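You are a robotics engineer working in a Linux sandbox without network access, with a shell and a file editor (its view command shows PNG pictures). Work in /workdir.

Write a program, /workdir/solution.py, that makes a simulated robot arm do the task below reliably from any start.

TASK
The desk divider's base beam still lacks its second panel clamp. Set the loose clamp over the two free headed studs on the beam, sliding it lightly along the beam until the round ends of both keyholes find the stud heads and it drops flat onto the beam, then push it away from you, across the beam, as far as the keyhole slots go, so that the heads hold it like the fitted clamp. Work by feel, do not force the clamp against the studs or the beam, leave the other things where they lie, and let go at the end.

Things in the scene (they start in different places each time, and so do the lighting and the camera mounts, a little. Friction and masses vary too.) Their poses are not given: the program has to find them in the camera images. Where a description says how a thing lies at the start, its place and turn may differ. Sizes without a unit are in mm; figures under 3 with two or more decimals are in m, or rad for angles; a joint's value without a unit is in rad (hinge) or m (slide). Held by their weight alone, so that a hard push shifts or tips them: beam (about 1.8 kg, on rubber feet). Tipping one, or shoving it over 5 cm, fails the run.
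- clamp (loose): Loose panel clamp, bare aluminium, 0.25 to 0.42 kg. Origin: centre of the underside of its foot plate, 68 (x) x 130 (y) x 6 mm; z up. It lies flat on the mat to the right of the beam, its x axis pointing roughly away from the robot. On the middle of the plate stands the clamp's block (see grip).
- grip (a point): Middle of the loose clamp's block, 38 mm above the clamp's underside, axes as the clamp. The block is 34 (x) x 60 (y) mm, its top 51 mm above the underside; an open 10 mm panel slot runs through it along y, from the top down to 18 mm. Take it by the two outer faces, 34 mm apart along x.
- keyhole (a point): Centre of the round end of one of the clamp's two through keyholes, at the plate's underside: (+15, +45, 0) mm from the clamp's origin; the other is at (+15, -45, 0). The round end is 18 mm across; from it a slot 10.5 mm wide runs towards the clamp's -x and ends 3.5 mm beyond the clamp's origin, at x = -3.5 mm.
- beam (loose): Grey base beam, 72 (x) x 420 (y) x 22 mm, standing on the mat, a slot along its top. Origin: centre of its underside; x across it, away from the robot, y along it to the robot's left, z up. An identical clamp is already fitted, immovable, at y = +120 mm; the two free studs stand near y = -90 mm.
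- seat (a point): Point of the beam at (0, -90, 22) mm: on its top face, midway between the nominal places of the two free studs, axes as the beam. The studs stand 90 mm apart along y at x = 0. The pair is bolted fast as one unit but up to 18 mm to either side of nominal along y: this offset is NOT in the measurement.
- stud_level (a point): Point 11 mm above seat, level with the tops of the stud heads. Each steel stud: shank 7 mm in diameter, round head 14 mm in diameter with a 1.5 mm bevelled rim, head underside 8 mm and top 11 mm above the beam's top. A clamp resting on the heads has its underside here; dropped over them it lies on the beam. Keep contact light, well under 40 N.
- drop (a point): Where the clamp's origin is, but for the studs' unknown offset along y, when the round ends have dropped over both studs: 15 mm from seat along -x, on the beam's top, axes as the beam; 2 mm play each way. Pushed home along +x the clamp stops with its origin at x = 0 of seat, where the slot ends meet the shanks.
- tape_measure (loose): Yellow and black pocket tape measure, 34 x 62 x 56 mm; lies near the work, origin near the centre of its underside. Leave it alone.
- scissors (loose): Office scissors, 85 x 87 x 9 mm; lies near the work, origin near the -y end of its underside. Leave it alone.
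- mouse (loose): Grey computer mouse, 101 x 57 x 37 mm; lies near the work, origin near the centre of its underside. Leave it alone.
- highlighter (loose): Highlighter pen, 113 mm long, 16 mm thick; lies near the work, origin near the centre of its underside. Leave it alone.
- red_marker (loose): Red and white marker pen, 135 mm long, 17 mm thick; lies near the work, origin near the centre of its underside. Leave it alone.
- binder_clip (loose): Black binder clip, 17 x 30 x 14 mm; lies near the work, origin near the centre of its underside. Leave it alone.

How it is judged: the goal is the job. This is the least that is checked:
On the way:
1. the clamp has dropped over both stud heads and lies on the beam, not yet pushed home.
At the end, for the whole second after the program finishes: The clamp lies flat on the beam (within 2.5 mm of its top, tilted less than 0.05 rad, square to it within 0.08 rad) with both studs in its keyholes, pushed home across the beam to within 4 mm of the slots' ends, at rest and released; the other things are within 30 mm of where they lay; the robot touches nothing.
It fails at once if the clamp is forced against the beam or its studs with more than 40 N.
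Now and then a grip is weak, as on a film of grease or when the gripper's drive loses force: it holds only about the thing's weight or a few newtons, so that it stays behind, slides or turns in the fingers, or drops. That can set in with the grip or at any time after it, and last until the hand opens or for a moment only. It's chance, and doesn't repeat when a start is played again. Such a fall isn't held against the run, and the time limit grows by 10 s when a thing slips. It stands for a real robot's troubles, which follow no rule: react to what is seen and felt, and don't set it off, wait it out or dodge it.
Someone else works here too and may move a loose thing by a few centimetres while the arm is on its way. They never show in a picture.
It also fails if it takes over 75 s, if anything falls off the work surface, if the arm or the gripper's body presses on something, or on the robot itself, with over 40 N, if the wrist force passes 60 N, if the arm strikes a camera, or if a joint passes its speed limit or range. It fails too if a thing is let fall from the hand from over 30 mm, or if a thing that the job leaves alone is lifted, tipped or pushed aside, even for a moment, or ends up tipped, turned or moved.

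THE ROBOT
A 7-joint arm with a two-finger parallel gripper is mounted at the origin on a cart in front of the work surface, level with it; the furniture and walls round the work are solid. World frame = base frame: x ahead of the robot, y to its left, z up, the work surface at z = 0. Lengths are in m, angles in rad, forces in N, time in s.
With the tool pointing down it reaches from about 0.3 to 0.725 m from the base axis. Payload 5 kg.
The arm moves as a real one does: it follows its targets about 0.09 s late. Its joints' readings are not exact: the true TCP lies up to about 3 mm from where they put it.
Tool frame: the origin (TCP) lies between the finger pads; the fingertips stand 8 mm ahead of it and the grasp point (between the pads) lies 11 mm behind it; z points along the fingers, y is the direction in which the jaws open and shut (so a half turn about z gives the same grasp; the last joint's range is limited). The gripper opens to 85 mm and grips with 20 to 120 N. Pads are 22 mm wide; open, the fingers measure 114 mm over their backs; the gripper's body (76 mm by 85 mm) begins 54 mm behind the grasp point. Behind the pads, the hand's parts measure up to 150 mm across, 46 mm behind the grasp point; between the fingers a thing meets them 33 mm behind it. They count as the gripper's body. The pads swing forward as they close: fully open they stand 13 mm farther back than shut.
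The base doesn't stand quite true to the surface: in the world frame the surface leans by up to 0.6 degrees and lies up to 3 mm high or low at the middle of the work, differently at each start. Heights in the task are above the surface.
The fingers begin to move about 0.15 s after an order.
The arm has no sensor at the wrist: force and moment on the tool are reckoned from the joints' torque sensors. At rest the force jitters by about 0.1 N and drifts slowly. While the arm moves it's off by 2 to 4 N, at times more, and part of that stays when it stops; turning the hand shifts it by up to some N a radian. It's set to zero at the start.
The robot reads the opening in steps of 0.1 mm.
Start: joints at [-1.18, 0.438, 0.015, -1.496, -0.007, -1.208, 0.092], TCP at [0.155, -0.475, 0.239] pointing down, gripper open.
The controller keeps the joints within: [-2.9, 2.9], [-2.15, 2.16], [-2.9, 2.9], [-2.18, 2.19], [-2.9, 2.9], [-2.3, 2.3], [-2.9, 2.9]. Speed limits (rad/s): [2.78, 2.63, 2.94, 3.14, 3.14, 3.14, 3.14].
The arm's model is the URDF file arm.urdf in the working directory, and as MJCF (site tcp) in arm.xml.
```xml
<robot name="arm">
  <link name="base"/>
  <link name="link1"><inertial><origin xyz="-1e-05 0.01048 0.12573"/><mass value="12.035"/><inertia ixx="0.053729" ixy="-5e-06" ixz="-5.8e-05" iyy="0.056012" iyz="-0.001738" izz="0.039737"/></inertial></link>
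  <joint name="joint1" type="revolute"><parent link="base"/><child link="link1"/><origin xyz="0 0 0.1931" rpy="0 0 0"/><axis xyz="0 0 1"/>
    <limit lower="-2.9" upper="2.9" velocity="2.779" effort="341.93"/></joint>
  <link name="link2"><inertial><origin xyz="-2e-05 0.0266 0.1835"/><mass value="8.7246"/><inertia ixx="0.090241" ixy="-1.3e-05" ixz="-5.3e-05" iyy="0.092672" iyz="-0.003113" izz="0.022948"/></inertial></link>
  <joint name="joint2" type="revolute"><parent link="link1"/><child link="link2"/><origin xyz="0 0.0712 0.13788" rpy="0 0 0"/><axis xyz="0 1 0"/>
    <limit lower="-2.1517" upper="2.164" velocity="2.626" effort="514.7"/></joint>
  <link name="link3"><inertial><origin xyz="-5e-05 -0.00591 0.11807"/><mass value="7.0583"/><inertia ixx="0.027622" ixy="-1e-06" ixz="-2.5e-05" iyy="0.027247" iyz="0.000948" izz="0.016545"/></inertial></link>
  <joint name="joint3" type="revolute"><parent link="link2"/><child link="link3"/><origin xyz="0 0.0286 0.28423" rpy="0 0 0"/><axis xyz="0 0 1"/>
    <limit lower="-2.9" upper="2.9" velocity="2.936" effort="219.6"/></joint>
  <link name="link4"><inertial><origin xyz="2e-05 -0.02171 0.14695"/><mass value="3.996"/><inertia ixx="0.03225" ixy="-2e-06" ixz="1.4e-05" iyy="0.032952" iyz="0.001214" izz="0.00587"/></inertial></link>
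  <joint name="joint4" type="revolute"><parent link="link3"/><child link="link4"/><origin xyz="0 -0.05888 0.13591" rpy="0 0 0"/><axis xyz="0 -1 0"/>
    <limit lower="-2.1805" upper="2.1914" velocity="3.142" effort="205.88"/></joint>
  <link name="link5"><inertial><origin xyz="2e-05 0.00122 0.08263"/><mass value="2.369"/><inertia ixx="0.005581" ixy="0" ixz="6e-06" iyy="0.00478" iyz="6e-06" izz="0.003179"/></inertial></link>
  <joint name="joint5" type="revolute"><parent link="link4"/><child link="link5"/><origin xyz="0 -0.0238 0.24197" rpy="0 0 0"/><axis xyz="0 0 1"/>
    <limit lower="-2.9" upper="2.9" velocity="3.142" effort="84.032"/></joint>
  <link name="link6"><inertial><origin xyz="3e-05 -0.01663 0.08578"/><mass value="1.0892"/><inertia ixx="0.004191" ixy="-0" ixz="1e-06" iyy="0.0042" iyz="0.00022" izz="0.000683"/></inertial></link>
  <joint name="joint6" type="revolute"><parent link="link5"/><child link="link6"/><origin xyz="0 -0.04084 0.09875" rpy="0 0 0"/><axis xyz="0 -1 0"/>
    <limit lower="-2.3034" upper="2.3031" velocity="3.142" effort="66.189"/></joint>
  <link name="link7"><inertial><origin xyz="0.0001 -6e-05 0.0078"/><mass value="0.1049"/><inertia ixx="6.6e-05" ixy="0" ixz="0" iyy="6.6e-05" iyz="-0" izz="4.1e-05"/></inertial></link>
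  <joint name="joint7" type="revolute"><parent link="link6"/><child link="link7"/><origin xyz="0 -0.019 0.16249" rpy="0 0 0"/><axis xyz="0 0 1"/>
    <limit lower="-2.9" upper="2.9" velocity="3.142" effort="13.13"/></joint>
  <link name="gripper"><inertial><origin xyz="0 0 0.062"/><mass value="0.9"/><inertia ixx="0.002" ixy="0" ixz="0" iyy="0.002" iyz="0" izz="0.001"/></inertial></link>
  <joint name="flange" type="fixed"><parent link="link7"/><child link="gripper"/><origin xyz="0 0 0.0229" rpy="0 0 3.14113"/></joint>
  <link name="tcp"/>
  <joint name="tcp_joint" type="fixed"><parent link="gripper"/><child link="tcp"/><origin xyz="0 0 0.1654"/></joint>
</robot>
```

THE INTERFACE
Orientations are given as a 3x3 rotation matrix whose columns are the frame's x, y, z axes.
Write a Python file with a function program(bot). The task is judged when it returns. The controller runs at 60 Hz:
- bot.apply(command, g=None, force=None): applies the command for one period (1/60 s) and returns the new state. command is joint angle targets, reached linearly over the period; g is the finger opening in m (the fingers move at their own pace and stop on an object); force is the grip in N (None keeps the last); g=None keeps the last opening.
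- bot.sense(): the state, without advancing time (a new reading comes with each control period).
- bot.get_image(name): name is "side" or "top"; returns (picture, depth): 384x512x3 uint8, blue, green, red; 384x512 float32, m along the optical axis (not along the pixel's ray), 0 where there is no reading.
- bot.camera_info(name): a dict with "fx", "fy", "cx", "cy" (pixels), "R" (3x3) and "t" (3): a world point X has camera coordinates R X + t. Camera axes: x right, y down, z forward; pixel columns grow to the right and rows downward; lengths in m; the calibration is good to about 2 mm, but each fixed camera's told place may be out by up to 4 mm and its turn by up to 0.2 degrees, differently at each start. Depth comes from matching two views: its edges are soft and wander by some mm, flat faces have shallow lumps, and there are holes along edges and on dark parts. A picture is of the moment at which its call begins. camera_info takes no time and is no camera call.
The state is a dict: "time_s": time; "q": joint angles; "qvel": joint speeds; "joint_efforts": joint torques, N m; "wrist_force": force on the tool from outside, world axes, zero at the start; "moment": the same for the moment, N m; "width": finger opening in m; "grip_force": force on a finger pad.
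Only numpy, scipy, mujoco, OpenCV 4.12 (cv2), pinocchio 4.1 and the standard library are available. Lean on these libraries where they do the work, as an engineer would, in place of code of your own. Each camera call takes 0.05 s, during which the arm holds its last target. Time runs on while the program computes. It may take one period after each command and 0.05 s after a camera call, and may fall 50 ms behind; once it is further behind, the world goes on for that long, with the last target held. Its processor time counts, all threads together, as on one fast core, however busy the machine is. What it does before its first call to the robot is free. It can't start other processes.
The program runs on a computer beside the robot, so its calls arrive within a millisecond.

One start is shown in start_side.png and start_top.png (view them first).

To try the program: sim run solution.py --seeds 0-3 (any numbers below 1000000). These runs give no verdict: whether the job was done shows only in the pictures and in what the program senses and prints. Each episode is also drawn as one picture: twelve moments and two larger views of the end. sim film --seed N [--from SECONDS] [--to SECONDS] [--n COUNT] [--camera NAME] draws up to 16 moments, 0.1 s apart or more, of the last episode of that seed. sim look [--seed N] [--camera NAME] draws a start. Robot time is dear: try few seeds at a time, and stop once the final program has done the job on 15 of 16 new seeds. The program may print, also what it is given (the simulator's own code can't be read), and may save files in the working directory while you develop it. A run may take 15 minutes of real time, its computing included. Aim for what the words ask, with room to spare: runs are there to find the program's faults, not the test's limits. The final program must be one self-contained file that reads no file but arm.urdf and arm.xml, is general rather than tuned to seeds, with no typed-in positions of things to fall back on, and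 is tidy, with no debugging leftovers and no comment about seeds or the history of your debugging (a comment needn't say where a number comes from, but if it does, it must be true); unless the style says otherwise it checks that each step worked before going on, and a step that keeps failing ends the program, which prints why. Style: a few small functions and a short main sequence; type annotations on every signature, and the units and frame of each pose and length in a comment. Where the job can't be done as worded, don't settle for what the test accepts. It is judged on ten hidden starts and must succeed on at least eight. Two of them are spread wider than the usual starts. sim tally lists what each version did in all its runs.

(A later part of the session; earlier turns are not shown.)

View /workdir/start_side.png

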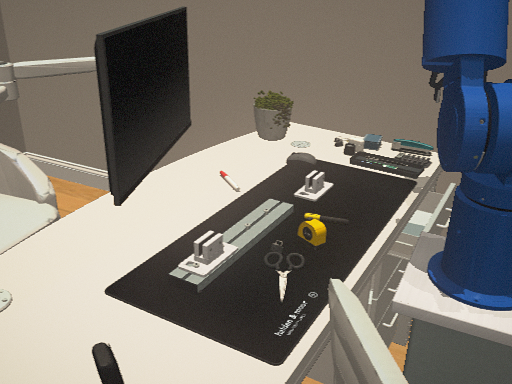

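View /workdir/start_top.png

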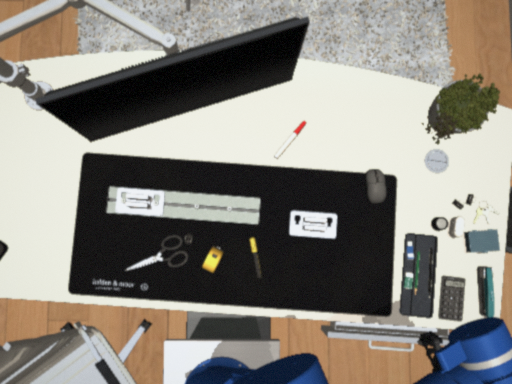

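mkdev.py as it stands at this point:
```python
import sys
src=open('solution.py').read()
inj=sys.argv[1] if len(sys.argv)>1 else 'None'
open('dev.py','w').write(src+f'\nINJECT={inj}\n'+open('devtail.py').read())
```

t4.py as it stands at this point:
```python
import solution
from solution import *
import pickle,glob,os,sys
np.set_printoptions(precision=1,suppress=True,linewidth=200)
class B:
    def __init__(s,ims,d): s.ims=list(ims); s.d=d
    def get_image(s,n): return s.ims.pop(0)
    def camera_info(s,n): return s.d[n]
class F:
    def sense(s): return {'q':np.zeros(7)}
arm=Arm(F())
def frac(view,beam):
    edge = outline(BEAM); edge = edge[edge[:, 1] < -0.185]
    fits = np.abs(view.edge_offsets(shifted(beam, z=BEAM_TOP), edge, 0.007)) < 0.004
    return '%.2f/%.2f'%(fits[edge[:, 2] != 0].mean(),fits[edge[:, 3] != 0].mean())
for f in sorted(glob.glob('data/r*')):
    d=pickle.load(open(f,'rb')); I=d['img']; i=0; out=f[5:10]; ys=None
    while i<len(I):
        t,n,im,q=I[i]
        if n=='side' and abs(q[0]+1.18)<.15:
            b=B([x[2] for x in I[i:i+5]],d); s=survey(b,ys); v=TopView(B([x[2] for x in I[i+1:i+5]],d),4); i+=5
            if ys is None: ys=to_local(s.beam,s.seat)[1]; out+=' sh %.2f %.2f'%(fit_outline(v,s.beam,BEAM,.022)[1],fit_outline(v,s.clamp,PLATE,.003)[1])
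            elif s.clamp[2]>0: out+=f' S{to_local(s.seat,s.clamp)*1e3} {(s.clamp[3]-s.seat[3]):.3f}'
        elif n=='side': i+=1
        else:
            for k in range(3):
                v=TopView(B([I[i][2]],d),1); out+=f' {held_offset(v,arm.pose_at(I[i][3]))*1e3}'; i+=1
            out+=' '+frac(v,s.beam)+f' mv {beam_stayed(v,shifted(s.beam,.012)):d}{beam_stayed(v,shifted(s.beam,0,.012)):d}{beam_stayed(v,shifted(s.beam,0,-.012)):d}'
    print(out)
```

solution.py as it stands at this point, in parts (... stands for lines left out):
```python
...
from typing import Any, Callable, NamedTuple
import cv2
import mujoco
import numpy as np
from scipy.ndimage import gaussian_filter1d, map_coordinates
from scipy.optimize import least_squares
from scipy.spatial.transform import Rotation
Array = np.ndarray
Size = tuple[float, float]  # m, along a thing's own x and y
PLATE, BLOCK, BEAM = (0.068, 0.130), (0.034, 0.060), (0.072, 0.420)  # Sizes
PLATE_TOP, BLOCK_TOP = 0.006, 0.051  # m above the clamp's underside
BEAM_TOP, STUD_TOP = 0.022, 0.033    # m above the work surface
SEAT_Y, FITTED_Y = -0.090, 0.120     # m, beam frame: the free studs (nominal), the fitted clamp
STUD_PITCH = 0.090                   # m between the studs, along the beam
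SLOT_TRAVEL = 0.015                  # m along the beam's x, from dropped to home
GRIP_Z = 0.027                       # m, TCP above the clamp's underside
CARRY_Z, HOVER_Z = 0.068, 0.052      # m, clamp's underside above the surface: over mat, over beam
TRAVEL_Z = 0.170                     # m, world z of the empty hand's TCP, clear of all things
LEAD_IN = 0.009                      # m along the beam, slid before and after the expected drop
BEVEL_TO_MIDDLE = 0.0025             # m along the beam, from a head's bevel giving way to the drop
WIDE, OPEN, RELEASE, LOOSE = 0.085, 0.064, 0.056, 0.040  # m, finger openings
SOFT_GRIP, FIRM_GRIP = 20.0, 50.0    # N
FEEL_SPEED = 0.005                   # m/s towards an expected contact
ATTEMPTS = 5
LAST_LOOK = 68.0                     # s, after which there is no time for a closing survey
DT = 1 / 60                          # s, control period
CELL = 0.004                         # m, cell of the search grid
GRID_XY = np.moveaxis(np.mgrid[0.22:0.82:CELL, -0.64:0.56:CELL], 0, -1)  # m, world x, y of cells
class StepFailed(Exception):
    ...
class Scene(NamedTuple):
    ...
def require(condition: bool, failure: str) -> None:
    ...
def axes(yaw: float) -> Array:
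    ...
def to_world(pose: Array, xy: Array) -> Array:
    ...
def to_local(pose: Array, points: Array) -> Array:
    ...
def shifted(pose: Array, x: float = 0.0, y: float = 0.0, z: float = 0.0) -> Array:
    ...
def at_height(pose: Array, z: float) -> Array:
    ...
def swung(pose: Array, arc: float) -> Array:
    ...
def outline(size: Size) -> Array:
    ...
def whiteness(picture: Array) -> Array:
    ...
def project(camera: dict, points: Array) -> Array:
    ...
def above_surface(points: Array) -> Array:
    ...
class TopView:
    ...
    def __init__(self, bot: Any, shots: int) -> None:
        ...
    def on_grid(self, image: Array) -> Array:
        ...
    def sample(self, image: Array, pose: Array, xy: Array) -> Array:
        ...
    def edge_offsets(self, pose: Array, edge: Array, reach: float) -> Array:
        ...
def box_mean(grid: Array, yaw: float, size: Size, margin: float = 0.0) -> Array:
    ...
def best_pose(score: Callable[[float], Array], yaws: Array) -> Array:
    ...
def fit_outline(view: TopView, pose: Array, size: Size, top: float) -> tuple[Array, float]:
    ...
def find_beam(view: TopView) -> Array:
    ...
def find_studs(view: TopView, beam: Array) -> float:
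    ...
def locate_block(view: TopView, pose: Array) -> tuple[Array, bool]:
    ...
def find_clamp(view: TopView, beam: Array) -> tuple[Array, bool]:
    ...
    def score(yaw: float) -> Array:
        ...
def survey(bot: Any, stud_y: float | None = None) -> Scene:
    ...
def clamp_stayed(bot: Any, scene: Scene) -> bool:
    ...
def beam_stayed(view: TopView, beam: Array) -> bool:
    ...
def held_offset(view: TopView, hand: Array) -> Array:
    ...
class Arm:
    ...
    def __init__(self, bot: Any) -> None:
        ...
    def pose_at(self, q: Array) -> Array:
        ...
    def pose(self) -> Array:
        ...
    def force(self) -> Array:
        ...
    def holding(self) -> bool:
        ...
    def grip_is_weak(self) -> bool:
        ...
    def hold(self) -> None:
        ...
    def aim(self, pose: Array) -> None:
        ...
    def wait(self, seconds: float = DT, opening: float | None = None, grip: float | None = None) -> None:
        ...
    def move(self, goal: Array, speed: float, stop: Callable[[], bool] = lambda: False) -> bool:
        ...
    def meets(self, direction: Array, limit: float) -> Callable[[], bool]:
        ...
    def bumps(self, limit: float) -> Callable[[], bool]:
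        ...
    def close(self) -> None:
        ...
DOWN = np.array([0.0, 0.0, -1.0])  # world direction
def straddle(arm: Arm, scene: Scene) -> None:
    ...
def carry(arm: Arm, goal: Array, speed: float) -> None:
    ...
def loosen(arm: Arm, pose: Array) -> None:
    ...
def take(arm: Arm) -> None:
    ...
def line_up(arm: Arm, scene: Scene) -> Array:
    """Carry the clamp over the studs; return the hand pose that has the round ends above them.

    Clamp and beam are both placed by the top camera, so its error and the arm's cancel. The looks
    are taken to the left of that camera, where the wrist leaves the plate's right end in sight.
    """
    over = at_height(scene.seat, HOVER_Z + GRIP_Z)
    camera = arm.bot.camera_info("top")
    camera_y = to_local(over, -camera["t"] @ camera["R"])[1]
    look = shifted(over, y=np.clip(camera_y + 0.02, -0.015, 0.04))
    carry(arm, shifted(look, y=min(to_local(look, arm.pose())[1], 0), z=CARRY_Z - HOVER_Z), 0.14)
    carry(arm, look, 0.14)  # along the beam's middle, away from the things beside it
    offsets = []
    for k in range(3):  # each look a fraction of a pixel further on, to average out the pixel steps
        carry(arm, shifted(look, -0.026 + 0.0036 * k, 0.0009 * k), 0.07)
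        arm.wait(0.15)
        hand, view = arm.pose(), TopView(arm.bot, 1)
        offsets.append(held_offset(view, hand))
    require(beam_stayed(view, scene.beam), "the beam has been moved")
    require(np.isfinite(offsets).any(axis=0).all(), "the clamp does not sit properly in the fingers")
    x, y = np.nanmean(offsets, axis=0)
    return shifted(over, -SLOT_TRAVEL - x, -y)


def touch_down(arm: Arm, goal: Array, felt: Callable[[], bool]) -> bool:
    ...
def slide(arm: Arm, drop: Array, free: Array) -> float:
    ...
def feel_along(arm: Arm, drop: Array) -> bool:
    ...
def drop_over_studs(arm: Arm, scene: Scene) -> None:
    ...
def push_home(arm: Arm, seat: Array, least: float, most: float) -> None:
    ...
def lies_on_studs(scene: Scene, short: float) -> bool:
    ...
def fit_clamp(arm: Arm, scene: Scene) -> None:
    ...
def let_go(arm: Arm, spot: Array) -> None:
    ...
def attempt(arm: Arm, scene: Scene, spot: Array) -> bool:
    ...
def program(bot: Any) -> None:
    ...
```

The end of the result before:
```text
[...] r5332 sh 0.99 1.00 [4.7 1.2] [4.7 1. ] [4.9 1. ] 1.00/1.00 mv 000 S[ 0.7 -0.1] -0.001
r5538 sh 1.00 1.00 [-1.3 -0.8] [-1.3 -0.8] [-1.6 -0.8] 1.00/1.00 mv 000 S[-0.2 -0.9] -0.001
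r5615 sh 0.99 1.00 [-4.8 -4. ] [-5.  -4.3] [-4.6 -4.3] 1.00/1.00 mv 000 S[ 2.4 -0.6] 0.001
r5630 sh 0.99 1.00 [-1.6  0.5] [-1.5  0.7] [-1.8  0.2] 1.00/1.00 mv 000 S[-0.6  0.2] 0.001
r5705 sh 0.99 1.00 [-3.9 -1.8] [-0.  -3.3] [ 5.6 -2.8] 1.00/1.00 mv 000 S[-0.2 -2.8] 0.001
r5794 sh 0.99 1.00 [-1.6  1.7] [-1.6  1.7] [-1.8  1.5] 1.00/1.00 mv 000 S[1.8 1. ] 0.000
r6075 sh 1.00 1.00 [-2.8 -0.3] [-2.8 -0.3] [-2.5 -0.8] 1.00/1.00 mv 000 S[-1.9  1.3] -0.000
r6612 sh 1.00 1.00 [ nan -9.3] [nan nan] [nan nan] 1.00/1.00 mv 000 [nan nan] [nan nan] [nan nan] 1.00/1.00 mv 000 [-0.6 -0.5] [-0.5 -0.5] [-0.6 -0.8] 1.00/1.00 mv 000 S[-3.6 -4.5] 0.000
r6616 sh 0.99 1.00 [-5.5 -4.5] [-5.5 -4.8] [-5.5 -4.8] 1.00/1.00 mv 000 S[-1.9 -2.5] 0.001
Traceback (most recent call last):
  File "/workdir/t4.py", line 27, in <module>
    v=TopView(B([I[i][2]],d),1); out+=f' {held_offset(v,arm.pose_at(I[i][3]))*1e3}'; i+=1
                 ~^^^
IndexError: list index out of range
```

```bash
cd /workdir; sed -i 's/            for k in range(3):/            while i<len(I) and I[i][1]=="top":/' t4.py; python3 t4.py | tail -n +14
```

```text
r6612 sh 1.00 1.00 [ nan -9.3] 0.93/1.00 mv 000 [-0.6 -0.5] [-0.5 -0.5] [-0.6 -0.8] 1.00/1.00 mv 000 S[-3.6 -4.5] 0.000
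r6616 sh 0.99 1.00 [-5.5 -4.5] [-5.5 -4.8] [-5.5 -4.8] 1.00/1.00 mv 000 S[-1.9 -2.5] 0.001
r6816 sh 0.99 1.00 [-0.5  2.2] [1.2 1.2] 1.00/1.00 mv 000 [-0.5  2. ] [-1.1  1.2] [-0.9  1.5] 1.00/1.00 mv 000 S[-1.4 -3.5] -0.002
r6965 sh 0.99 1.00 [-0.4 -0.8] [ 0.2 -0.3] [-0.5 -1. ] 1.00/1.00 mv 000 S[0.8 0. ] 0.003
r6974 sh 0.99 1.00 [-4.5 -1.8] [-4.5 -1.8] [-4.6 -1.8] 1.00/0.90 mv 000 S[-0.4 -0. ] 0.000
r7091 sh 0.99 1.00 [-1.9  0.2] [-1.8  0.5] [-1.9  0.2] 1.00/1.00 mv 000 [-2.  1.] [-1.5  1. ] [-2.   0.7] 1.00/1.00 mv 000 S[-0.8 -5.4] 0.002
r7326 sh 1.00 1.00 [-2.1  0.2] [-1.6  0.2] [-1.8  0.7] 1.00/1.00 mv 000 S[1.4 1.5] -0.001
r7337 sh 1.00 1.00 S[-24. -86.] -0.029 S[-16.  -85.4] -0.057 [ 5.  -2.5] [ 5.2 -1.5] [ 5.7 -2.3] 1.00/1.00 mv 000
r7837 sh 1.00 1.00 [0.7 0.5] [1.  0.5] [0.9 0.2] 1.00/1.00 mv 000 S[-0.3 -2.9] -0.003
r8362 sh 1.00 1.00 [-0.8 -0.8] [-0.8 -0.8] [-0.6 -0.8] 1.00/1.00 mv 000 S[0.3 0.5] -0.001
r8420 sh 1.00 1.00 [0.1 0.7] [0.2 1. ] [-0.   0.2] 1.00/1.00 mv 000 S[-2.2  0.5] -0.000
r8607 sh 0.98 1.00 [2.5 1.5] [2.7 2. ] [2.2 0.7] 1.00/1.00 mv 000 S[-1.8 -0.5] -0.002
r9807 sh 1.00 1.00 [2.  1.7] [2.  1.2] [2.1 1.5] 1.00/1.00 mv 000 S[-1.1  1.9] 0.000
```

```bash
cd /workdir; sed -i 's/np.nanmean(offsets, axis=0)/np.nanmedian(offsets, axis=0)/' solution.py; cat solution.py; awk 'length>110' solution.py
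```

```bash
cd /workdir; run(){ python3 mkdev.py "$2"; cp dev.py dev_$1.py; sim run dev_$1.py --seeds $1 > out_$1.txt 2>&1; }
run 35 "('y',-0.245,0.6)"; run 37 "('y',-0.28,0.6)";run 38 "('y',-0.19,0.6)"; run 39 "('y',-0.14,0.6)"; cat out_3[5789].txt | grep -v "held_off\|straddle None\|let_go"
```

```text
"""Fit the loose panel clamp over the beam's two free studs and push it home.

Units are m, rad, N and s. A pose is (x, y, z, yaw) in the world frame. For a thing it gives its
origin, z counted from the work surface, and the heading of its x axis. For the hand, which points
down, it gives the TCP and the heading of the line along which the jaws close.
"""
from typing import Any, Callable, NamedTuple

import cv2
import mujoco
import numpy as np
from scipy.ndimage import gaussian_filter1d, map_coordinates
from scipy.optimize import least_squares
from scipy.spatial.transform import Rotation

Array = np.ndarray
Size = tuple[float, float]  # m, along a thing's own x and y

PLATE, BLOCK, BEAM = (0.068, 0.130), (0.034, 0.060), (0.072, 0.420)  # Sizes
PLATE_TOP, BLOCK_TOP = 0.006, 0.051  # m above the clamp's underside
BEAM_TOP, STUD_TOP = 0.022, 0.033    # m above the work surface
SEAT_Y, FITTED_Y = -0.090, 0.120     # m, beam frame: the free studs (nominal), the fitted clamp
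STUD_PITCH = 0.090                   # m between the studs, along the beam
SLOT_TRAVEL = 0.015                  # m along the beam's x, from dropped to home

GRIP_Z = 0.027                       # m, TCP above the clamp's underside
CARRY_Z, HOVER_Z = 0.068, 0.052      # m, clamp's underside above the surface: over mat, over beam
TRAVEL_Z = 0.170                     # m, world z of the empty hand's TCP, clear of all things
LEAD_IN = 0.009                      # m along the beam, slid before and after the expected drop
BEVEL_TO_MIDDLE = 0.0025             # m along the beam, from a head's bevel giving way to the drop
WIDE, OPEN, RELEASE, LOOSE = 0.085, 0.064, 0.056, 0.040  # m, finger openings
SOFT_GRIP, FIRM_GRIP = 20.0, 50.0    # N
FEEL_SPEED = 0.005                   # m/s towards an expected contact
ATTEMPTS = 5
LAST_LOOK = 68.0                     # s, after which there is no time for a closing survey
DT = 1 / 60                          # s, control period

CELL = 0.004                         # m, cell of the search grid
GRID_XY = np.moveaxis(np.mgrid[0.22:0.82:CELL, -0.64:0.56:CELL], 0, -1)  # m, world x, y of cells


class StepFailed(Exception):
    """A step did not have the effect that it should have."""


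class Scene(NamedTuple):
    beam: Array   # pose of the beam
    seat: Array   # pose of the point on the beam's top midway between the studs as seen
    clamp: Array  # pose of the loose clamp
    level: bool   # whether both ends of the clamp lie equally high
    side: Array   # the side camera's whiteness picture


def require(condition: bool, failure: str) -> None:
    if not condition:
        raise StepFailed(failure)


# ---------------------------------------------------------------- geometry

def axes(yaw: float) -> Array:
    """Rows: the world x, y of the x and y axes of a frame turned by yaw."""
    return np.array([[np.cos(yaw), np.sin(yaw)], [-np.sin(yaw), np.cos(yaw)]])


def to_world(pose: Array, xy: Array) -> Array:
    """World x, y (m) of points given in the pose's frame."""
    return pose[:2] + xy @ axes(pose[3])


def to_local(pose: Array, points: Array) -> Array:
    """x, y (m) in the pose's frame of world points or poses."""
    return (points[..., :2] - pose[:2]) @ axes(pose[3]).T


def shifted(pose: Array, x: float = 0.0, y: float = 0.0, z: float = 0.0) -> Array:
    """The pose moved along its own axes (m)."""
    return np.r_[to_world(pose, np.array([x, y])), pose[2] + z, pose[3]]


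def at_height(pose: Array, z: float) -> Array:
    """The pose with its z (m) replaced."""
    return np.r_[pose[:2], z, pose[3]]


def swung(pose: Array, arc: float) -> Array:
    """The pose carried leftwards round the robot's base axis by an arc (m)."""
    angle = arc / np.hypot(*pose[:2])
    return np.r_[pose[:2] @ axes(angle), pose[2], pose[3] + angle]


def outline(size: Size) -> Array:
    """Rows (x, y, normal x, normal y) along a rectangle's sides, in its own frame (m)."""
    hx, hy = np.array(size) / 2
    xs, ys = np.arange(0.006 - hx, hx - 0.005, 0.002), np.arange(0.006 - hy, hy - 0.005, 0.003)
    return np.array([(s * hx, y, s, 0) for s in (-1, 1) for y in ys]
                    + [(x, s * hy, 0, s) for s in (-1, 1) for x in xs])


# ---------------------------------------------------------------- seeing

def whiteness(picture: Array) -> Array:
    """0 to 1: high on bare metal, low on the mat and on coloured things."""
    return picture.min(axis=2).astype(np.float32) / 255


def project(camera: dict, points: Array) -> Array:
    """Pixel (rows, columns) of world points (m)."""
    x, y, z = np.moveaxis(points @ camera["R"].T + camera["t"], -1, 0)
    return np.array([camera["fy"] * y / z + camera["cy"], camera["fx"] * x / z + camera["cx"]])


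def above_surface(points: Array) -> Array:
    """Heights (m) of world points over the plane that most of those near z = 0 lie in."""
    basis = np.c_[points[:, :2], np.ones(len(points))]
    height = points[:, 2] - np.median(points[np.abs(points[:, 2]) < 0.04, 2])
    for band in (0.015, 0.008, 0.006):
        near = np.abs(height) < band
        height = points[:, 2] - basis @ np.linalg.lstsq(basis[near], points[near, 2], rcond=None)[0]
    return height


class TopView:
    """Averaged top pictures: each pixel's whiteness and height (m) above the work surface."""

    def __init__(self, bot: Any, shots: int) -> None:
        pictures, depths = zip(*(bot.get_image("top") for _ in range(shots)))
        self.camera = cam = bot.camera_info("top")
        self.white = np.mean([whiteness(picture) for picture in pictures], axis=0)
        depth = np.sum(depths, axis=0) / np.maximum(np.count_nonzero(depths, axis=0), 1)
        v, u = np.indices(depth.shape)
        rays = np.dstack([(u - cam["cx"]) / cam["fx"], (v - cam["cy"]) / cam["fy"], np.ones_like(u)])
        self.points = (rays * depth[..., None] - cam["t"]) @ cam["R"]  # m, world frame
        self.cells = np.rint((self.points[..., :2] - GRID_XY[0, 0]) / CELL).astype(int)
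        self.valid = (depth > 0) & np.all((self.cells >= 0) & (self.cells < GRID_XY.shape[:2]), -1)
        self.height = np.zeros(depth.shape)
        self.height[self.valid] = above_surface(self.points[self.valid])

    def on_grid(self, image: Array) -> Array:
        """The image resampled to the search grid, without the floor, the arm and tall furniture."""
        keep = self.valid & (self.height > -0.015) & (self.height < 0.11)
        sums = np.zeros(GRID_XY.shape, np.float32)
        np.add.at(sums, tuple(self.cells[keep].T), np.c_[image[keep], np.ones(keep.sum())])
        sums = cv2.GaussianBlur(sums, (5, 5), 0.6)
        return sums[..., 0] / np.maximum(sums[..., 1], 1e-6)

    def sample(self, image: Array, pose: Array, xy: Array) -> Array:
        """The image's values at points (m) of the pose's x-y plane."""
        points = np.insert(to_world(pose, xy), 2, pose[2], axis=-1)
        return map_coordinates(image, project(self.camera, points), order=1)

    def edge_offsets(self, pose: Array, edge: Array, reach: float) -> Array:
        """How far (m) outside each outline row the picture turns dark; NaN if hidden or not found.

        The greatest ratio of light tells the edge from a mere shadow's. The steepest fall just
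        inside that place then locates it, since blur is symmetric in linear light.
        """
        steps = np.arange(-reach - 0.006, reach + 0.0061, 0.00025)
        xy = edge[:, None, :2] + steps[:, None] * edge[:, None, 2:]
        light = self.sample(self.white ** 2.2, pose, xy) + 0.01
        fall = -gaussian_filter1d(light, 7, order=1)
        ratio = fall / gaussian_filter1d(light, 7) * (np.abs(steps - 0.002) < reach + 0.002)
        inside = steps[ratio.argmax(axis=1), None] - steps
        offsets = steps[(fall * (inside >= 0) * (inside < 0.007)).argmax(axis=1)]
        height = self.sample(self.height, pose, edge[:, :2] + offsets[:, None] * edge[:, 2:])
        seen = (ratio.max(axis=1) > 0.008) & (np.abs(offsets) < reach) & (height < pose[2] + 0.08)
        return np.where(seen, offsets, np.nan)


def box_mean(grid: Array, yaw: float, size: Size, margin: float = 0.0) -> Array:
    """Mean of the grid over a rectangle round each cell or, given a margin (m), over its border."""
    n = int((np.hypot(*size) / 2 + 2 * margin) / CELL) + 1
    xy = np.moveaxis(np.mgrid[-n:n + 1, -n:n + 1], 0, -1) * CELL @ axes(yaw).T
    outside = (np.abs(xy) - np.array(size) / 2).max(axis=-1)
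    kernel = ((outside > 0) & (outside < margin) if margin else outside <= 0).astype(np.float32)
    return cv2.filter2D(grid, -1, kernel / kernel.sum(), borderType=cv2.BORDER_CONSTANT)


def best_pose(score: Callable[[float], Array], yaws: Array) -> Array:
    """The pose on the work surface with the highest score over all grid cells and yaws."""
    scores = np.array([score(yaw) for yaw in yaws])
    k, i, j = np.unravel_index(scores.argmax(), scores.shape)
    return np.r_[GRID_XY[i, j], 0.0, yaws[k]]


def fit_outline(view: TopView, pose: Array, size: Size, top: float) -> tuple[Array, float]:
    """Refine the pose of a bright rectangle lying top (m) above it; also the share of edge that fits."""
    edge = outline(size)
    x, y, nx, ny = edge.T
    motion = np.c_[nx, ny, x * ny - y * nx, np.ones(len(x))]  # outward shift per x, y, yaw and glare
    for reach in (0.014, 0.007, 0.004):
        offsets = view.edge_offsets(shifted(pose, z=top), edge, reach)
        seen = np.isfinite(offsets)
        if seen.mean() < 0.2:
            return pose, 0.0
        fit = least_squares(lambda d: motion[seen] @ d - offsets[seen], np.zeros(4),
                            loss="cauchy", f_scale=reach / 5, gtol=1e-14)
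        pose = shifted(pose, *fit.x[:2]) + [0, 0, 0, fit.x[2]]
    return pose, np.sum(np.abs(fit.fun) < 0.002) / len(edge)


def find_beam(view: TopView) -> Array:
    """Pose of the beam: a raised strip of its size."""
    raised = np.clip(view.on_grid(view.height) / BEAM_TOP, 0, 1)
    rough = best_pose(lambda yaw: box_mean(raised, yaw, BEAM) - box_mean(raised, yaw, BEAM, 0.016),
                      np.arange(-0.8, 0.81, 0.04))
    beam, share = fit_outline(view, rough, BEAM, BEAM_TOP)
    require(share > 0.4, "the beam is not to be seen")
    return beam


def find_studs(view: TopView, beam: Array) -> float:
    """y (m, beam frame) midway between the stud heads: two bright spots in the beam's dark slot."""
    ys = SEAT_Y + np.arange(-0.027, 0.027, 0.00025)
    heads = np.array([(x, y + end * STUD_PITCH / 2) for x in (-0.002, 0, 0.002)
                      for y in np.linspace(-0.006, 0.006, 13) for end in (-1, 1)])
    glint = view.sample(view.white, shifted(beam, z=STUD_TOP), heads + ys[:, None, None] * [0, 1]).mean(1)
    require(np.ptp(glint) > 0.04, "the studs are not to be seen")
    return float(np.average(ys, weights=np.maximum(glint - glint.min() - np.ptp(glint) / 2, 0)))


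def locate_block(view: TopView, pose: Array) -> tuple[Array, bool]:
    """For the clamp near the pose: its block's world x, y and underside's height (m); is it level?"""
    x, y = np.moveaxis(to_local(pose, view.points), -1, 0)
    strip = view.valid & (view.height < 0.12) & (np.abs(x) < 0.028)
    block, left, right = (strip & (np.abs(y - middle) < half)
                          for middle, half in ((0, 0.042), (0.051, 0.007), (-0.051, 0.007)))
    require(min(block.sum(), left.sum(), right.sum()) > 15, "the clamp is not to be seen")
    top, ends = np.percentile(view.height[block], 85), [np.median(view.height[e]) for e in (left, right)]
    require(top > np.mean(ends) + 0.018, "no upright clamp is to be seen")
    xy = view.points[block & (view.height > top - 0.014), :2].mean(axis=0)
    return np.r_[xy, max(np.mean(ends) - PLATE_TOP, 0)], np.ptp(ends) < 0.011


def find_clamp(view: TopView, beam: Array) -> tuple[Array, bool]:
    """Pose of the loose clamp, a block on a bright plate, and whether it lies level."""
    height, white = view.on_grid(view.height), view.on_grid(view.white)
    from_fitted = to_local(shifted(beam, y=FITTED_Y), GRID_XY)
    allowed = ((from_fitted[..., 1] < 0) & (np.linalg.norm(from_fitted, axis=-1) > 0.07)
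               & (np.abs(np.linalg.norm(GRID_XY, axis=-1) - 0.52) < 0.22))  # and within reach

    def score(yaw: float) -> Array:
        rise = box_mean(height, yaw, BLOCK) - box_mean(height, yaw, BLOCK, 0.016)
        shine = 2 * box_mean(white, yaw, PLATE) - box_mean(white, yaw, PLATE, 0.012)
        return allowed * (np.minimum(rise / 0.03, 1.2) + shine)

    rough = best_pose(score, np.arange(-1.5, 1.58, 0.08))
    block, level = locate_block(view, rough)
    flat, share = fit_outline(view, rough, PLATE, PLATE_TOP / 2)
    if share > 0.7 and block[2] < 0.007:  # flat on the mat
        return flat, True
    return np.r_[block, fit_outline(view, at_height(rough, block[2]), PLATE, PLATE_TOP)[0][3]], level


def survey(bot: Any, stud_y: float | None = None) -> Scene:
    """Locate everything, the arm being out of sight; stud_y (m, beam frame) if already known."""
    side = whiteness(bot.get_image("side")[0])
    view = TopView(bot, 4)
    beam = find_beam(view)
    seat = shifted(beam, y=find_studs(view, beam) if stud_y is None else stud_y, z=BEAM_TOP)
    return Scene(beam, seat, *find_clamp(view, beam), side)


def clamp_stayed(bot: Any, scene: Scene) -> bool:
    """Whether the side camera, which sees under the hand, shows the clamp where the survey did."""
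    row, col = np.rint(project(bot.camera_info("side"), scene.clamp[:3] + [0, 0, 0.015]))
    logs = [np.log(image + 0.1) for image in (scene.side, whiteness(bot.get_image("side")[0]))]
    then, now = (log - cv2.GaussianBlur(log, (0, 0), 3) for log in logs)  # detail that survives shade
    match = cv2.matchTemplate(cv2.getRectSubPix(now, (81, 57), (col, row)),
                              cv2.getRectSubPix(then, (41, 27), (col, row)), cv2.TM_CCOEFF_NORMED)
    return np.abs(np.subtract(cv2.minMaxLoc(match)[3], (20, 15))).max() <= 1


def beam_stayed(view: TopView, beam: Array) -> bool:
    """Whether the beam's right end, which shows beside the hand, is where the survey saw it."""
    edge = outline(BEAM)
    edge = edge[edge[:, 1] < -0.185]
    fits = np.abs(view.edge_offsets(shifted(beam, z=BEAM_TOP), edge, 0.007)) < 0.004
    return fits[edge[:, 2] != 0].mean() > 0.35 and fits[edge[:, 3] != 0].mean() > 0.35


def held_offset(view: TopView, hand: Array) -> Array:
    """x, y (m, hand's axes) from the TCP to where the camera puts the carried clamp; NaN if unseen.

    Only the plate's near right corner is used: it shows beside the wrist and against the mat.
    """
    edge = outline(PLATE)
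    plate = shifted(hand, z=PLATE_TOP / 2 - GRIP_Z)
    parts = edge[(edge[:, 2] < 0) & (edge[:, 1] < -0.036)], edge[(edge[:, 3] < 0) & (edge[:, 0] < -0.018)]
    offsets = [view.edge_offsets(plate, part, 0.016) for part in parts]
    return np.array([-np.nanmedian(o) if np.isfinite(o).sum() >= 3 else np.nan for o in offsets])


# ---------------------------------------------------------------- moving

class Arm:
    """Moves the downward-pointing hand through poses, with the third joint kept still."""

    def __init__(self, bot: Any) -> None:
        self.bot = bot
        self.model = mujoco.MjModel.from_xml_path("arm.xml")
        self.data = mujoco.MjData(self.model)
        self.state = bot.sense()
        self.grip = SOFT_GRIP
        self.hold()

    def pose_at(self, q: Array) -> Array:
        """The hand's pose at joint angles q (rad)."""
        self.data.qpos[:] = q
        mujoco.mj_kinematics(self.model, self.data)
        jaws = -self.data.site_xmat[0].reshape(3, 3)[:, 1]
        return np.r_[self.data.site_xpos[0], np.arctan2(jaws[1], jaws[0])]

    def pose(self) -> Array:
        """The hand's measured pose."""
        return self.pose_at(self.state["q"])

    def force(self) -> Array:
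        """Force on the hand (N, world axes)."""
        return np.array(self.state["wrist_force"])

    def holding(self) -> bool:
        """Whether the fingers are shut on the clamp's block."""
        return abs(self.state["width"] - BLOCK[0]) < 0.003

    def grip_is_weak(self) -> bool:
        """Whether the pads press with clearly less than the force ordered."""
        return self.state["grip_force"] < 0.7 * self.grip

    def hold(self) -> None:
        """Take the measured joint angles as the target, so that the servos build up no force."""
        self.q = np.array(self.state["q"])

    def aim(self, pose: Array) -> None:
        """Set the joint target for a pose near the present target."""
        c, s = np.cos(pose[3]), np.sin(pose[3])
        wanted, jac = np.array([[s, -c, 0], [-c, -s, 0], [0, 0, -1]]), np.zeros((6, 7))
        for _ in range(3):
            shift = pose[:3] - self.pose_at(self.q)[:3]
            turn = Rotation.from_matrix(wanted @ self.data.site_xmat[0].reshape(3, 3).T).as_rotvec()
            mujoco.mj_comPos(self.model, self.data)
            mujoco.mj_jacSite(self.model, self.data, jac[:3], jac[3:], 0)
            jac[:, 2] = 0
            self.q = self.q + np.linalg.solve(jac.T @ jac + 1e-5 * np.eye(7), jac.T @ np.r_[shift, turn])
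        self.q = np.clip(self.q, *(0.98 * self.model.jnt_range.T))

    def wait(self, seconds: float = DT, opening: float | None = None, grip: float | None = None) -> None:
        """Send the joint target, and any finger opening (m) and grip (N), for a time."""
        self.grip = grip or self.grip
        for _ in range(round(seconds / DT)):
            self.state = self.bot.apply(self.q, opening, self.grip)

    def move(self, goal: Array, speed: float, stop: Callable[[], bool] = lambda: False) -> bool:
        """Go straight to a pose at a mean speed (m/s); False if stop() ended the move early."""
        start = self.pose_at(self.q)
        seconds = max(np.linalg.norm((goal - start)[:3]) / speed, abs(goal[3] - start[3]) / 0.8, 0.3)
        t = np.linspace(0, 1, round(seconds / DT) + 1)[1:]
        for share in t if speed <= 2 * FEEL_SPEED else t * t * (3 - 2 * t):
            self.aim(start + share * (goal - start))
            self.wait()
            if stop():
                self.hold()
                return False
        return True

    def meets(self, direction: Array, limit: float) -> Callable[[], bool]:
        """A test for resistance of over limit (N), counted from now, against a world direction."""
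        tare = self.force()
        return lambda: (tare - self.force()) @ direction > limit

    def bumps(self, limit: float) -> Callable[[], bool]:
        """A test for a change of force of over limit (N), counted from now, in any direction."""
        tare = self.force()
        return lambda: np.linalg.norm(self.force() - tare) > limit

    def close(self) -> None:
        """Close on the block slowly and softly: the pads swing forward and so press it down."""
        for opening in np.arange(self.state["width"], BLOCK[0] - 0.008, -0.05 * DT):
            self.wait(DT, opening, SOFT_GRIP)
        self.wait(0.3, 0.0)


# ---------------------------------------------------------------- the job

DOWN = np.array([0.0, 0.0, -1.0])  # world direction


def straddle(arm: Arm, scene: Scene) -> None:
    """Bring the open fingers down on either side of the clamp's block."""
    grip, on_mat = shifted(scene.clamp, z=GRIP_Z), scene.clamp[2] == 0
    arm.wait(DT, OPEN if on_mat else WIDE)
    arm.move(at_height(grip, TRAVEL_Z), 0.25)
    arm.move(shifted(grip, z=0.05), 0.12)
    arm.wait(0.2)
    require(clamp_stayed(arm.bot, scene), "the clamp has been moved")
    bumped = arm.bumps(7.0)
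    require(arm.move(shifted(grip, z=0.008), 0.04 if on_mat else 0.02, bumped), "the fingers met something")
    if not arm.move(grip, 2 * FEEL_SPEED, bumped):  # a fingertip is on the beam: grip a little higher
        arm.move(shifted(arm.pose(), z=0.005), 0.02)
    arm.wait(0.2)


def carry(arm: Arm, goal: Array, speed: float) -> None:
    """Take the held clamp to a hand pose at a mean speed (m/s), stopping if it slips or hits."""
    bumped = arm.bumps(14.0)
    arrived = arm.move(goal, speed, lambda: bumped() or not arm.holding())
    require(arm.holding(), "the clamp slipped from the fingers")
    require(arrived, "the clamp met something on its way")


def loosen(arm: Arm, pose: Array) -> None:
    """Let the supported clamp settle between loose fingers and bring the hand to a pose close by."""
    arm.wait(0.4, LOOSE)
    arm.move(pose, 0.02, arm.bumps(8.0))
    arm.wait(0.2)


def take(arm: Arm) -> None:
    """Grip the clamp between the fingers and lift it to carrying height.

    It is eased up first. If the grip proves weak, or a stud head holds the clamp (the beam would
    come up with it), it is taken afresh a little to one side, to bring the round end to the head.
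    """
    start = arm.pose_at(arm.q)
    for across in (0.004, -0.004, -0.008, -0.012, 0.0):
        pose, caught = arm.pose_at(arm.q), arm.meets(-DOWN, 8.0)
        arm.close()
        require(abs(arm.state["width"] - BLOCK[0]) < 0.012, "the fingers missed the block")
        if arm.move(shifted(pose, z=0.010), 0.015, lambda: caught() or arm.grip_is_weak()):
            arm.wait(0.3, 0.0, FIRM_GRIP)
            if not (caught() or arm.grip_is_weak()):
                carry(arm, at_height(pose, CARRY_Z + GRIP_Z), 0.07)
                require(not arm.grip_is_weak(), "the grip is too weak to carry the clamp")
                return
        print("The grip is weak or the clamp is caught: taking hold afresh.")
        arm.move(shifted(pose, z=0.002), 2 * FEEL_SPEED, arm.meets(DOWN, 5.0))
        loosen(arm, shifted(start, across))
    raise StepFailed("the clamp cannot be lifted")


def line_up(arm: Arm, scene: Scene) -> Array:
    """Carry the clamp over the studs; return the hand pose that has the round ends above them.

    Clamp and beam are both placed by the top camera, so its error and the arm's cancel. The looks
    are taken to the left of that camera, where the wrist leaves the plate's right end in sight.
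    """
    over = at_height(scene.seat, HOVER_Z + GRIP_Z)
    camera = arm.bot.camera_info("top")
    camera_y = to_local(over, -camera["t"] @ camera["R"])[1]
    look = shifted(over, y=np.clip(camera_y + 0.02, -0.015, 0.04))
    carry(arm, shifted(look, y=min(to_local(look, arm.pose())[1], 0), z=CARRY_Z - HOVER_Z), 0.14)
    carry(arm, look, 0.14)  # along the beam's middle, away from the things beside it
    offsets = []
    for k in range(3):  # each look a fraction of a pixel further on, to average out the pixel steps
        carry(arm, shifted(look, -0.026 + 0.0036 * k, 0.0009 * k), 0.07)
        arm.wait(0.15)
        hand, view = arm.pose(), TopView(arm.bot, 1)
        offsets.append(held_offset(view, hand))
    require(beam_stayed(view, scene.beam), "the beam has been moved")
    require(np.isfinite(offsets).any(axis=0).all(), "the clamp does not sit properly in the fingers")
    x, y = np.nanmedian(offsets, axis=0)
    return shifted(over, -SLOT_TRAVEL - x, -y)


def touch_down(arm: Arm, goal: Array, felt: Callable[[], bool]) -> bool:
    """Lower the hand slowly along the vertical through pose goal; True if felt() stopped it."""
    arm.aim(at_height(goal, arm.pose_at(arm.q)[2]))
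    touched = not arm.move(goal, FEEL_SPEED, lambda: felt() or not arm.holding())
    arm.wait(0.15)
    arm.hold()
    require(arm.holding(), "the clamp slipped from the fingers")
    return touched


def slide(arm: Arm, drop: Array, free: Array) -> float:
    """Slide the clamp on the heads until they stop bearing it; return the arc (m) past pose drop.

    Only the base joint turns, which keeps the height, and so the light contact, as it is.
    free is the force (N, world axes) felt out of contact. Returns infinity if nothing gives way.
    """
    radius, bearing = np.hypot(*drop[:2]), np.arctan2(drop[1], drop[0])
    for _ in range(round(3 * LEAD_IN / FEEL_SPEED / DT)):
        hand, load = arm.pose(), arm.force() - free
        arc = radius * (np.arctan2(hand[1], hand[0]) - bearing)
        if load[2] < 2.0:
            arm.q[0] = arm.state["q"][0] + BEVEL_TO_MIDDLE / radius
            arm.wait(0.3)
            return arc + BEVEL_TO_MIDDLE
        if arc > LEAD_IN or np.linalg.norm(load) > 22.0 or arm.grip_is_weak():
            break
        arm.q[0] += FEEL_SPEED * DT / radius
        arm.wait()
    arm.hold()
    return np.inf


def feel_along(arm: Arm, drop: Array) -> bool:
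    """Set the clamp on the heads short of hand pose drop and slide it on; True once it has dropped."""
    start = swung(drop, -LEAD_IN)
    carry(arm, start, 0.04)
    arm.wait(0.3)
    free = arm.force()
    if not touch_down(arm, at_height(start, STUD_TOP + GRIP_Z - 0.010), arm.meets(DOWN, 3.5)):
        return False
    heads = arm.pose()[2]
    while (arc := slide(arm, drop, free)) < LEAD_IN:
        bottom = at_height(swung(drop, arc), heads - 0.015)
        touch_down(arm, bottom, lambda: (arm.force() - free)[2] > 6.0)
        if arm.pose()[2] < heads - 0.006:
            return True
    return False


def drop_over_studs(arm: Arm, scene: Scene) -> None:
    """Feel for the studs along the line seen; failing that, look again and try beside it."""
    for across in (0.0, 0.0015, -0.0015):
        if feel_along(arm, shifted(line_up(arm, scene), across)):
            return
        print("The clamp did not drop: taking hold afresh.")
        loosen(arm, at_height(arm.pose(), STUD_TOP + GRIP_Z))
        take(arm)
    raise StepFailed("the keyholes did not find the studs")


def push_home(arm: Arm, seat: Array, least: float, most: float) -> None:
    """Push the clamp across the beam; it must come to a stop after least to most (m).

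    The fingers are loose, so the clamp lies flat by its own weight and the arm cannot cock it.
    """
    arm.wait(0.6, LOOSE)
    start, slack = np.r_[arm.pose()[:3], seat[3]], (LOOSE - BLOCK[0]) / 2
    at_end = arm.meets(np.r_[axes(seat[3])[0], 0], 7.5)
    stopped = not arm.move(shifted(start, most + slack), 1.3 * FEEL_SPEED, at_end)
    travel = to_local(start, arm.pose())[0] - slack
    arm.wait(0.3, RELEASE)
    require(stopped and travel > least, f"the slots' ends were not felt ({1000 * travel:.0f} mm pushed)")


def lies_on_studs(scene: Scene, short: float) -> bool:
    """Whether the clamp is seen down on the beam at the seat, at most short (m) of home."""
    x, y = to_local(scene.seat, scene.clamp)
    return (-short < x < 0.009 and abs(y) < 0.009 and abs(scene.clamp[2] - BEAM_TOP) < 0.007
            and abs(scene.clamp[3] - scene.seat[3]) < 0.12)


def fit_clamp(arm: Arm, scene: Scene) -> None:
    """Fit the clamp from wherever it lies, until it is felt to be home."""
    straddle(arm, scene)
    if lies_on_studs(scene, SLOT_TRAVEL + 0.005):
        push_home(arm, scene.seat, -0.01, 0.012 - to_local(scene.seat, scene.clamp)[0])
        return
    take(arm)
    require(scene.level, "the clamp lay aslant and must be laid flat first")
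    drop_over_studs(arm, scene)
    push_home(arm, scene.seat, SLOT_TRAVEL - 0.0035, SLOT_TRAVEL + 0.006)


def let_go(arm: Arm, spot: Array) -> None:
    """Lay the clamp, if still held, on the mat at the clear pose spot; open and raise the hand."""
    if arm.holding():
        arm.wait(DT, 0.0, FIRM_GRIP)
        arm.move(at_height(arm.pose(), CARRY_Z + GRIP_Z), 0.04)
        arm.move(shifted(spot, z=CARRY_Z + GRIP_Z), 0.16, lambda: not arm.holding())
    if arm.holding():
        arm.move(shifted(spot, z=GRIP_Z + 0.030), 0.04, arm.meets(DOWN, 8.0))  # it may hang this low
        arm.move(shifted(spot, z=GRIP_Z - 0.008), 1.2 * FEEL_SPEED, arm.meets(DOWN, 5.0))
    arm.wait(0.4, max(arm.state["width"], RELEASE))
    arm.move(at_height(arm.pose(), TRAVEL_Z), 0.15)


def attempt(arm: Arm, scene: Scene, spot: Array) -> bool:
    """One try, ending with the hand empty and raised; True if the clamp was felt to go home."""
    try:
        fit_clamp(arm, scene)
        pushed = True
    except StepFailed as failure:
        print(f"Step failed: {failure}.")
        pushed = False
    let_go(arm, spot)
    return pushed


def program(bot: Any) -> None:
    arm = Arm(bot)
    park = arm.pose()  # the start pose, out of both cameras' way
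    try:
        scene = first = survey(bot)
        for _ in range(ATTEMPTS):
            pushed = attempt(arm, scene, first.clamp)
            if pushed and arm.state["time_s"] > LAST_LOOK:
                print("The clamp is home by feel; no time is left to look.")
                return
            arm.move(park, 0.3)
            scene = survey(bot, to_local(first.beam, first.seat)[1])
            if pushed and lies_on_studs(scene, 0.010):
                print("The clamp is home.")
                return
        print(f"Giving up: the clamp is not home after {ATTEMPTS} attempts.")
    except StepFailed as failure:
        print(f"Giving up: {failure}.")
```

```text
seed 35: ran (69.43 s, 3.29 s of it while the program computed)
  peaks (forces smoothed over 0.04 s; joint_speed as a share of its limit): {'wrist_N': 15.11, 'joint_speed': 0.56}; upsets: ['clamp was moved 22 mm at 1.7 s']
  printed:
        0.0 survey beam [ 0.5711  0.119   0.     -0.0953] ys -0.0904 clamp [ 0.4449 -0.1833  0.     -0.3923] rel [ -96.9547 -222.5155] level True
        0.8 straddle FAIL the clamp has been moved
    Step failed: the clamp has been moved.
        5.9 survey beam [ 0.5712  0.119   0.     -0.0953] ys -0.0904 clamp [ 0.4484 -0.2053  0.     -0.3925] rel [ -91.3516 -244.0837] level True
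       11.5 take None
       14.3 line_up FAIL the clamp slipped from the fingers
    Step failed: the clamp slipped from the fingers.
       19.7 survey beam [ 0.5667  0.0753  0.     -0.0992] ys -0.0904 clamp [ 0.551  -0.0691  0.0217 -0.0985] rel [ -1.3141 -54.8819] level False
       26.9 take None
    Step failed: the clamp lay aslant and must be laid flat first.
       39.1 survey beam [ 0.5712  0.119   0.     -0.095 ] ys -0.0904 clamp [ 0.4404 -0.1874  0.     -0.3951] rel [-101.0938 -227.0514] level True
       44.7 take None
       47.6 line_up [ 0.5494  0.0293  0.079  -0.095 ]
       52.0 touch_down 1000.0 z 61.1 F [-0.5  3.2  5.5]
       55.8 slide -2.7 z 61.0 F [-0.6  0.8 -3.3]
       57.5 touch_down 1000.0 z 50.2 F [-1.6  2.8 14.6]
       51.4 feel_along True
       59.9 push_home end rel seat [ 5.5784 -3.6749]
       67.1 survey beam [ 0.5714  0.1189  0.     -0.0938] ys -0.0904 clamp [ 0.5607  0.0247  0.0228 -0.0906] rel [-1.8585 -4.2907] level True
    The clamp is home.
    key 7091
seed 35 drawn, picture: /workdir/pics/film_44_35.png
1 run
seed 37: ran (67.85 s, 2.48 s of it while the program computed)
  peaks (forces smoothed over 0.04 s; joint_speed as a share of its limit): {'wrist_N': 10.36, 'joint_speed': 0.47}
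  printed:
        0.0 survey beam [ 0.5738  0.1399  0.     -0.08  ] ys -0.0912 clamp [ 0.5587 -0.1961  0.      0.449 ] rel [  11.7783 -245.0067] level True
    The grip is weak or the clamp is caught: taking hold afresh.
        6.1 take None
       12.1 line_up FAIL the clamp slipped from the fingers
    Step failed: the clamp slipped from the fingers.
       17.3 survey beam [ 0.5737  0.1397  0.     -0.0797] ys -0.0912 clamp [ 0.5557 -0.1116  0.0131 -0.0998] rel [   2.04   -160.7945] level False
       24.4 take None
    Step failed: the clamp lay aslant and must be laid flat first.
       35.2 survey beam [ 0.5738  0.1399  0.     -0.0801] ys -0.0912 clamp [ 0.5624 -0.1968  0.      0.441 ] rel [  15.6303 -245.3398] level True
    The grip is weak or the clamp is caught: taking hold afresh.
       41.2 take None
       45.8 line_up [ 0.5484  0.0482  0.079  -0.0801]
       50.3 touch_down 1000.0 z 58.7 F [2.2 2.6 4.2]
       54.6 slide -1.2 z 58.6 F [ 1.2  1.5 -4.1]
       56.0 touch_down 1000.0 z 47.7 F [-0.9  3.8  9.4]
       49.7 feel_along True
       58.5 push_home end rel seat [ 0.8237 -3.6153]
       65.8 survey beam [ 0.574   0.1399  0.     -0.0787] ys -0.0912 clamp [ 0.5652  0.0473  0.0216 -0.0775] rel [-1.5479 -1.8773] level True
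    The clamp is home.
    key 6664
seed 37 drawn, picture: /workdir/pics/film_45_37.png
1 run
seed 38: ran (49.87 s, 2.62 s of it while the program computed)
  peaks (forces smoothed over 0.04 s; joint_speed as a share of its limit): {'wrist_N': 14.95, 'joint_speed': 0.41}; upsets: ['clamp was moved 34 mm at 1.9 s']
  printed:
        0.0 survey beam [0.5266 0.1262 0.     0.0419] ys -0.0735 clamp [ 0.428  -0.1283  0.      0.3871] rel [-109.1762 -176.6908] level True
        0.9 straddle FAIL the clamp has been moved
    Step failed: the clamp has been moved.
        6.2 survey beam [0.5266 0.1262 0.     0.042 ] ys -0.0735 clamp [ 0.4325 -0.1618  0.      0.3873] rel [-106.1438 -210.355 ] level True
       11.9 take None
       14.8 line_up FAIL the clamp slipped from the fingers
    Step failed: the clamp slipped from the fingers.
       20.3 survey beam [0.5268 0.1262 0.     0.0438] ys -0.0735 clamp [ 0.5309 -0.0149  0.026   0.0271] rel [ -2.1227 -67.6873] level True
       27.4 take None
       30.3 line_up [0.5123 0.0455 0.079  0.0438]
       33.1 touch_down 1000.0 z 58.9 F [0.8 1.4 5.2]
       37.4 slide -2.1 z 58.8 F [ 1.   0.2 -2.5]
       38.7 touch_down 1000.0 z 51.8 F [-1.   1.7  7.8]
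       32.5 feel_along True
       40.3 push_home end rel seat [ 0.7255 -8.0988]
       47.6 survey beam [0.5268 0.1262 0.     0.0426] ys -0.0735 clamp [0.5289 0.049  0.0231 0.0463] rel [-1.2015 -3.7579] level True
    The clamp is home.
    key 5618
seed 38 drawn, picture: /workdir/pics/film_46_38.png
1 run
seed 39: ran (27.52 s, 1.29 s of it while the program computed)
  peaks (forces smoothed over 0.04 s; joint_speed as a share of its limit): {'wrist_N': 12.94, 'joint_speed': 0.42}
  printed:
        0.0 survey beam [ 0.5548  0.1029  0.     -0.0637] ys -0.0870 clamp [ 0.5493 -0.2864  0.      0.3156] rel [  19.2932 -301.9569] level True
        5.6 take None
        8.5 line_up [ 0.5293  0.0252  0.079  -0.0637]
       13.2 touch_down 1000.0 z 74.8 F [-1.4  0.8  5.8]
       14.3 slide -3.2 z 74.8 F [-1.9  1.  -3.7]
       15.8 touch_down 1000.0 z 68.1 F [-1.8  6.5  7.1]
       12.6 feel_along True
       17.4 push_home end rel seat [2.5387 4.6841]
       25.2 survey beam [ 0.555   0.1029  0.     -0.0629] ys -0.0870 clamp [ 0.5457  0.0136  0.0243 -0.0633] rel [-3.6509 -2.7476] level True
    The clamp is home.
    key 4733
seed 39 drawn, picture: /workdir/pics/film_47_39.png
1 run
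```

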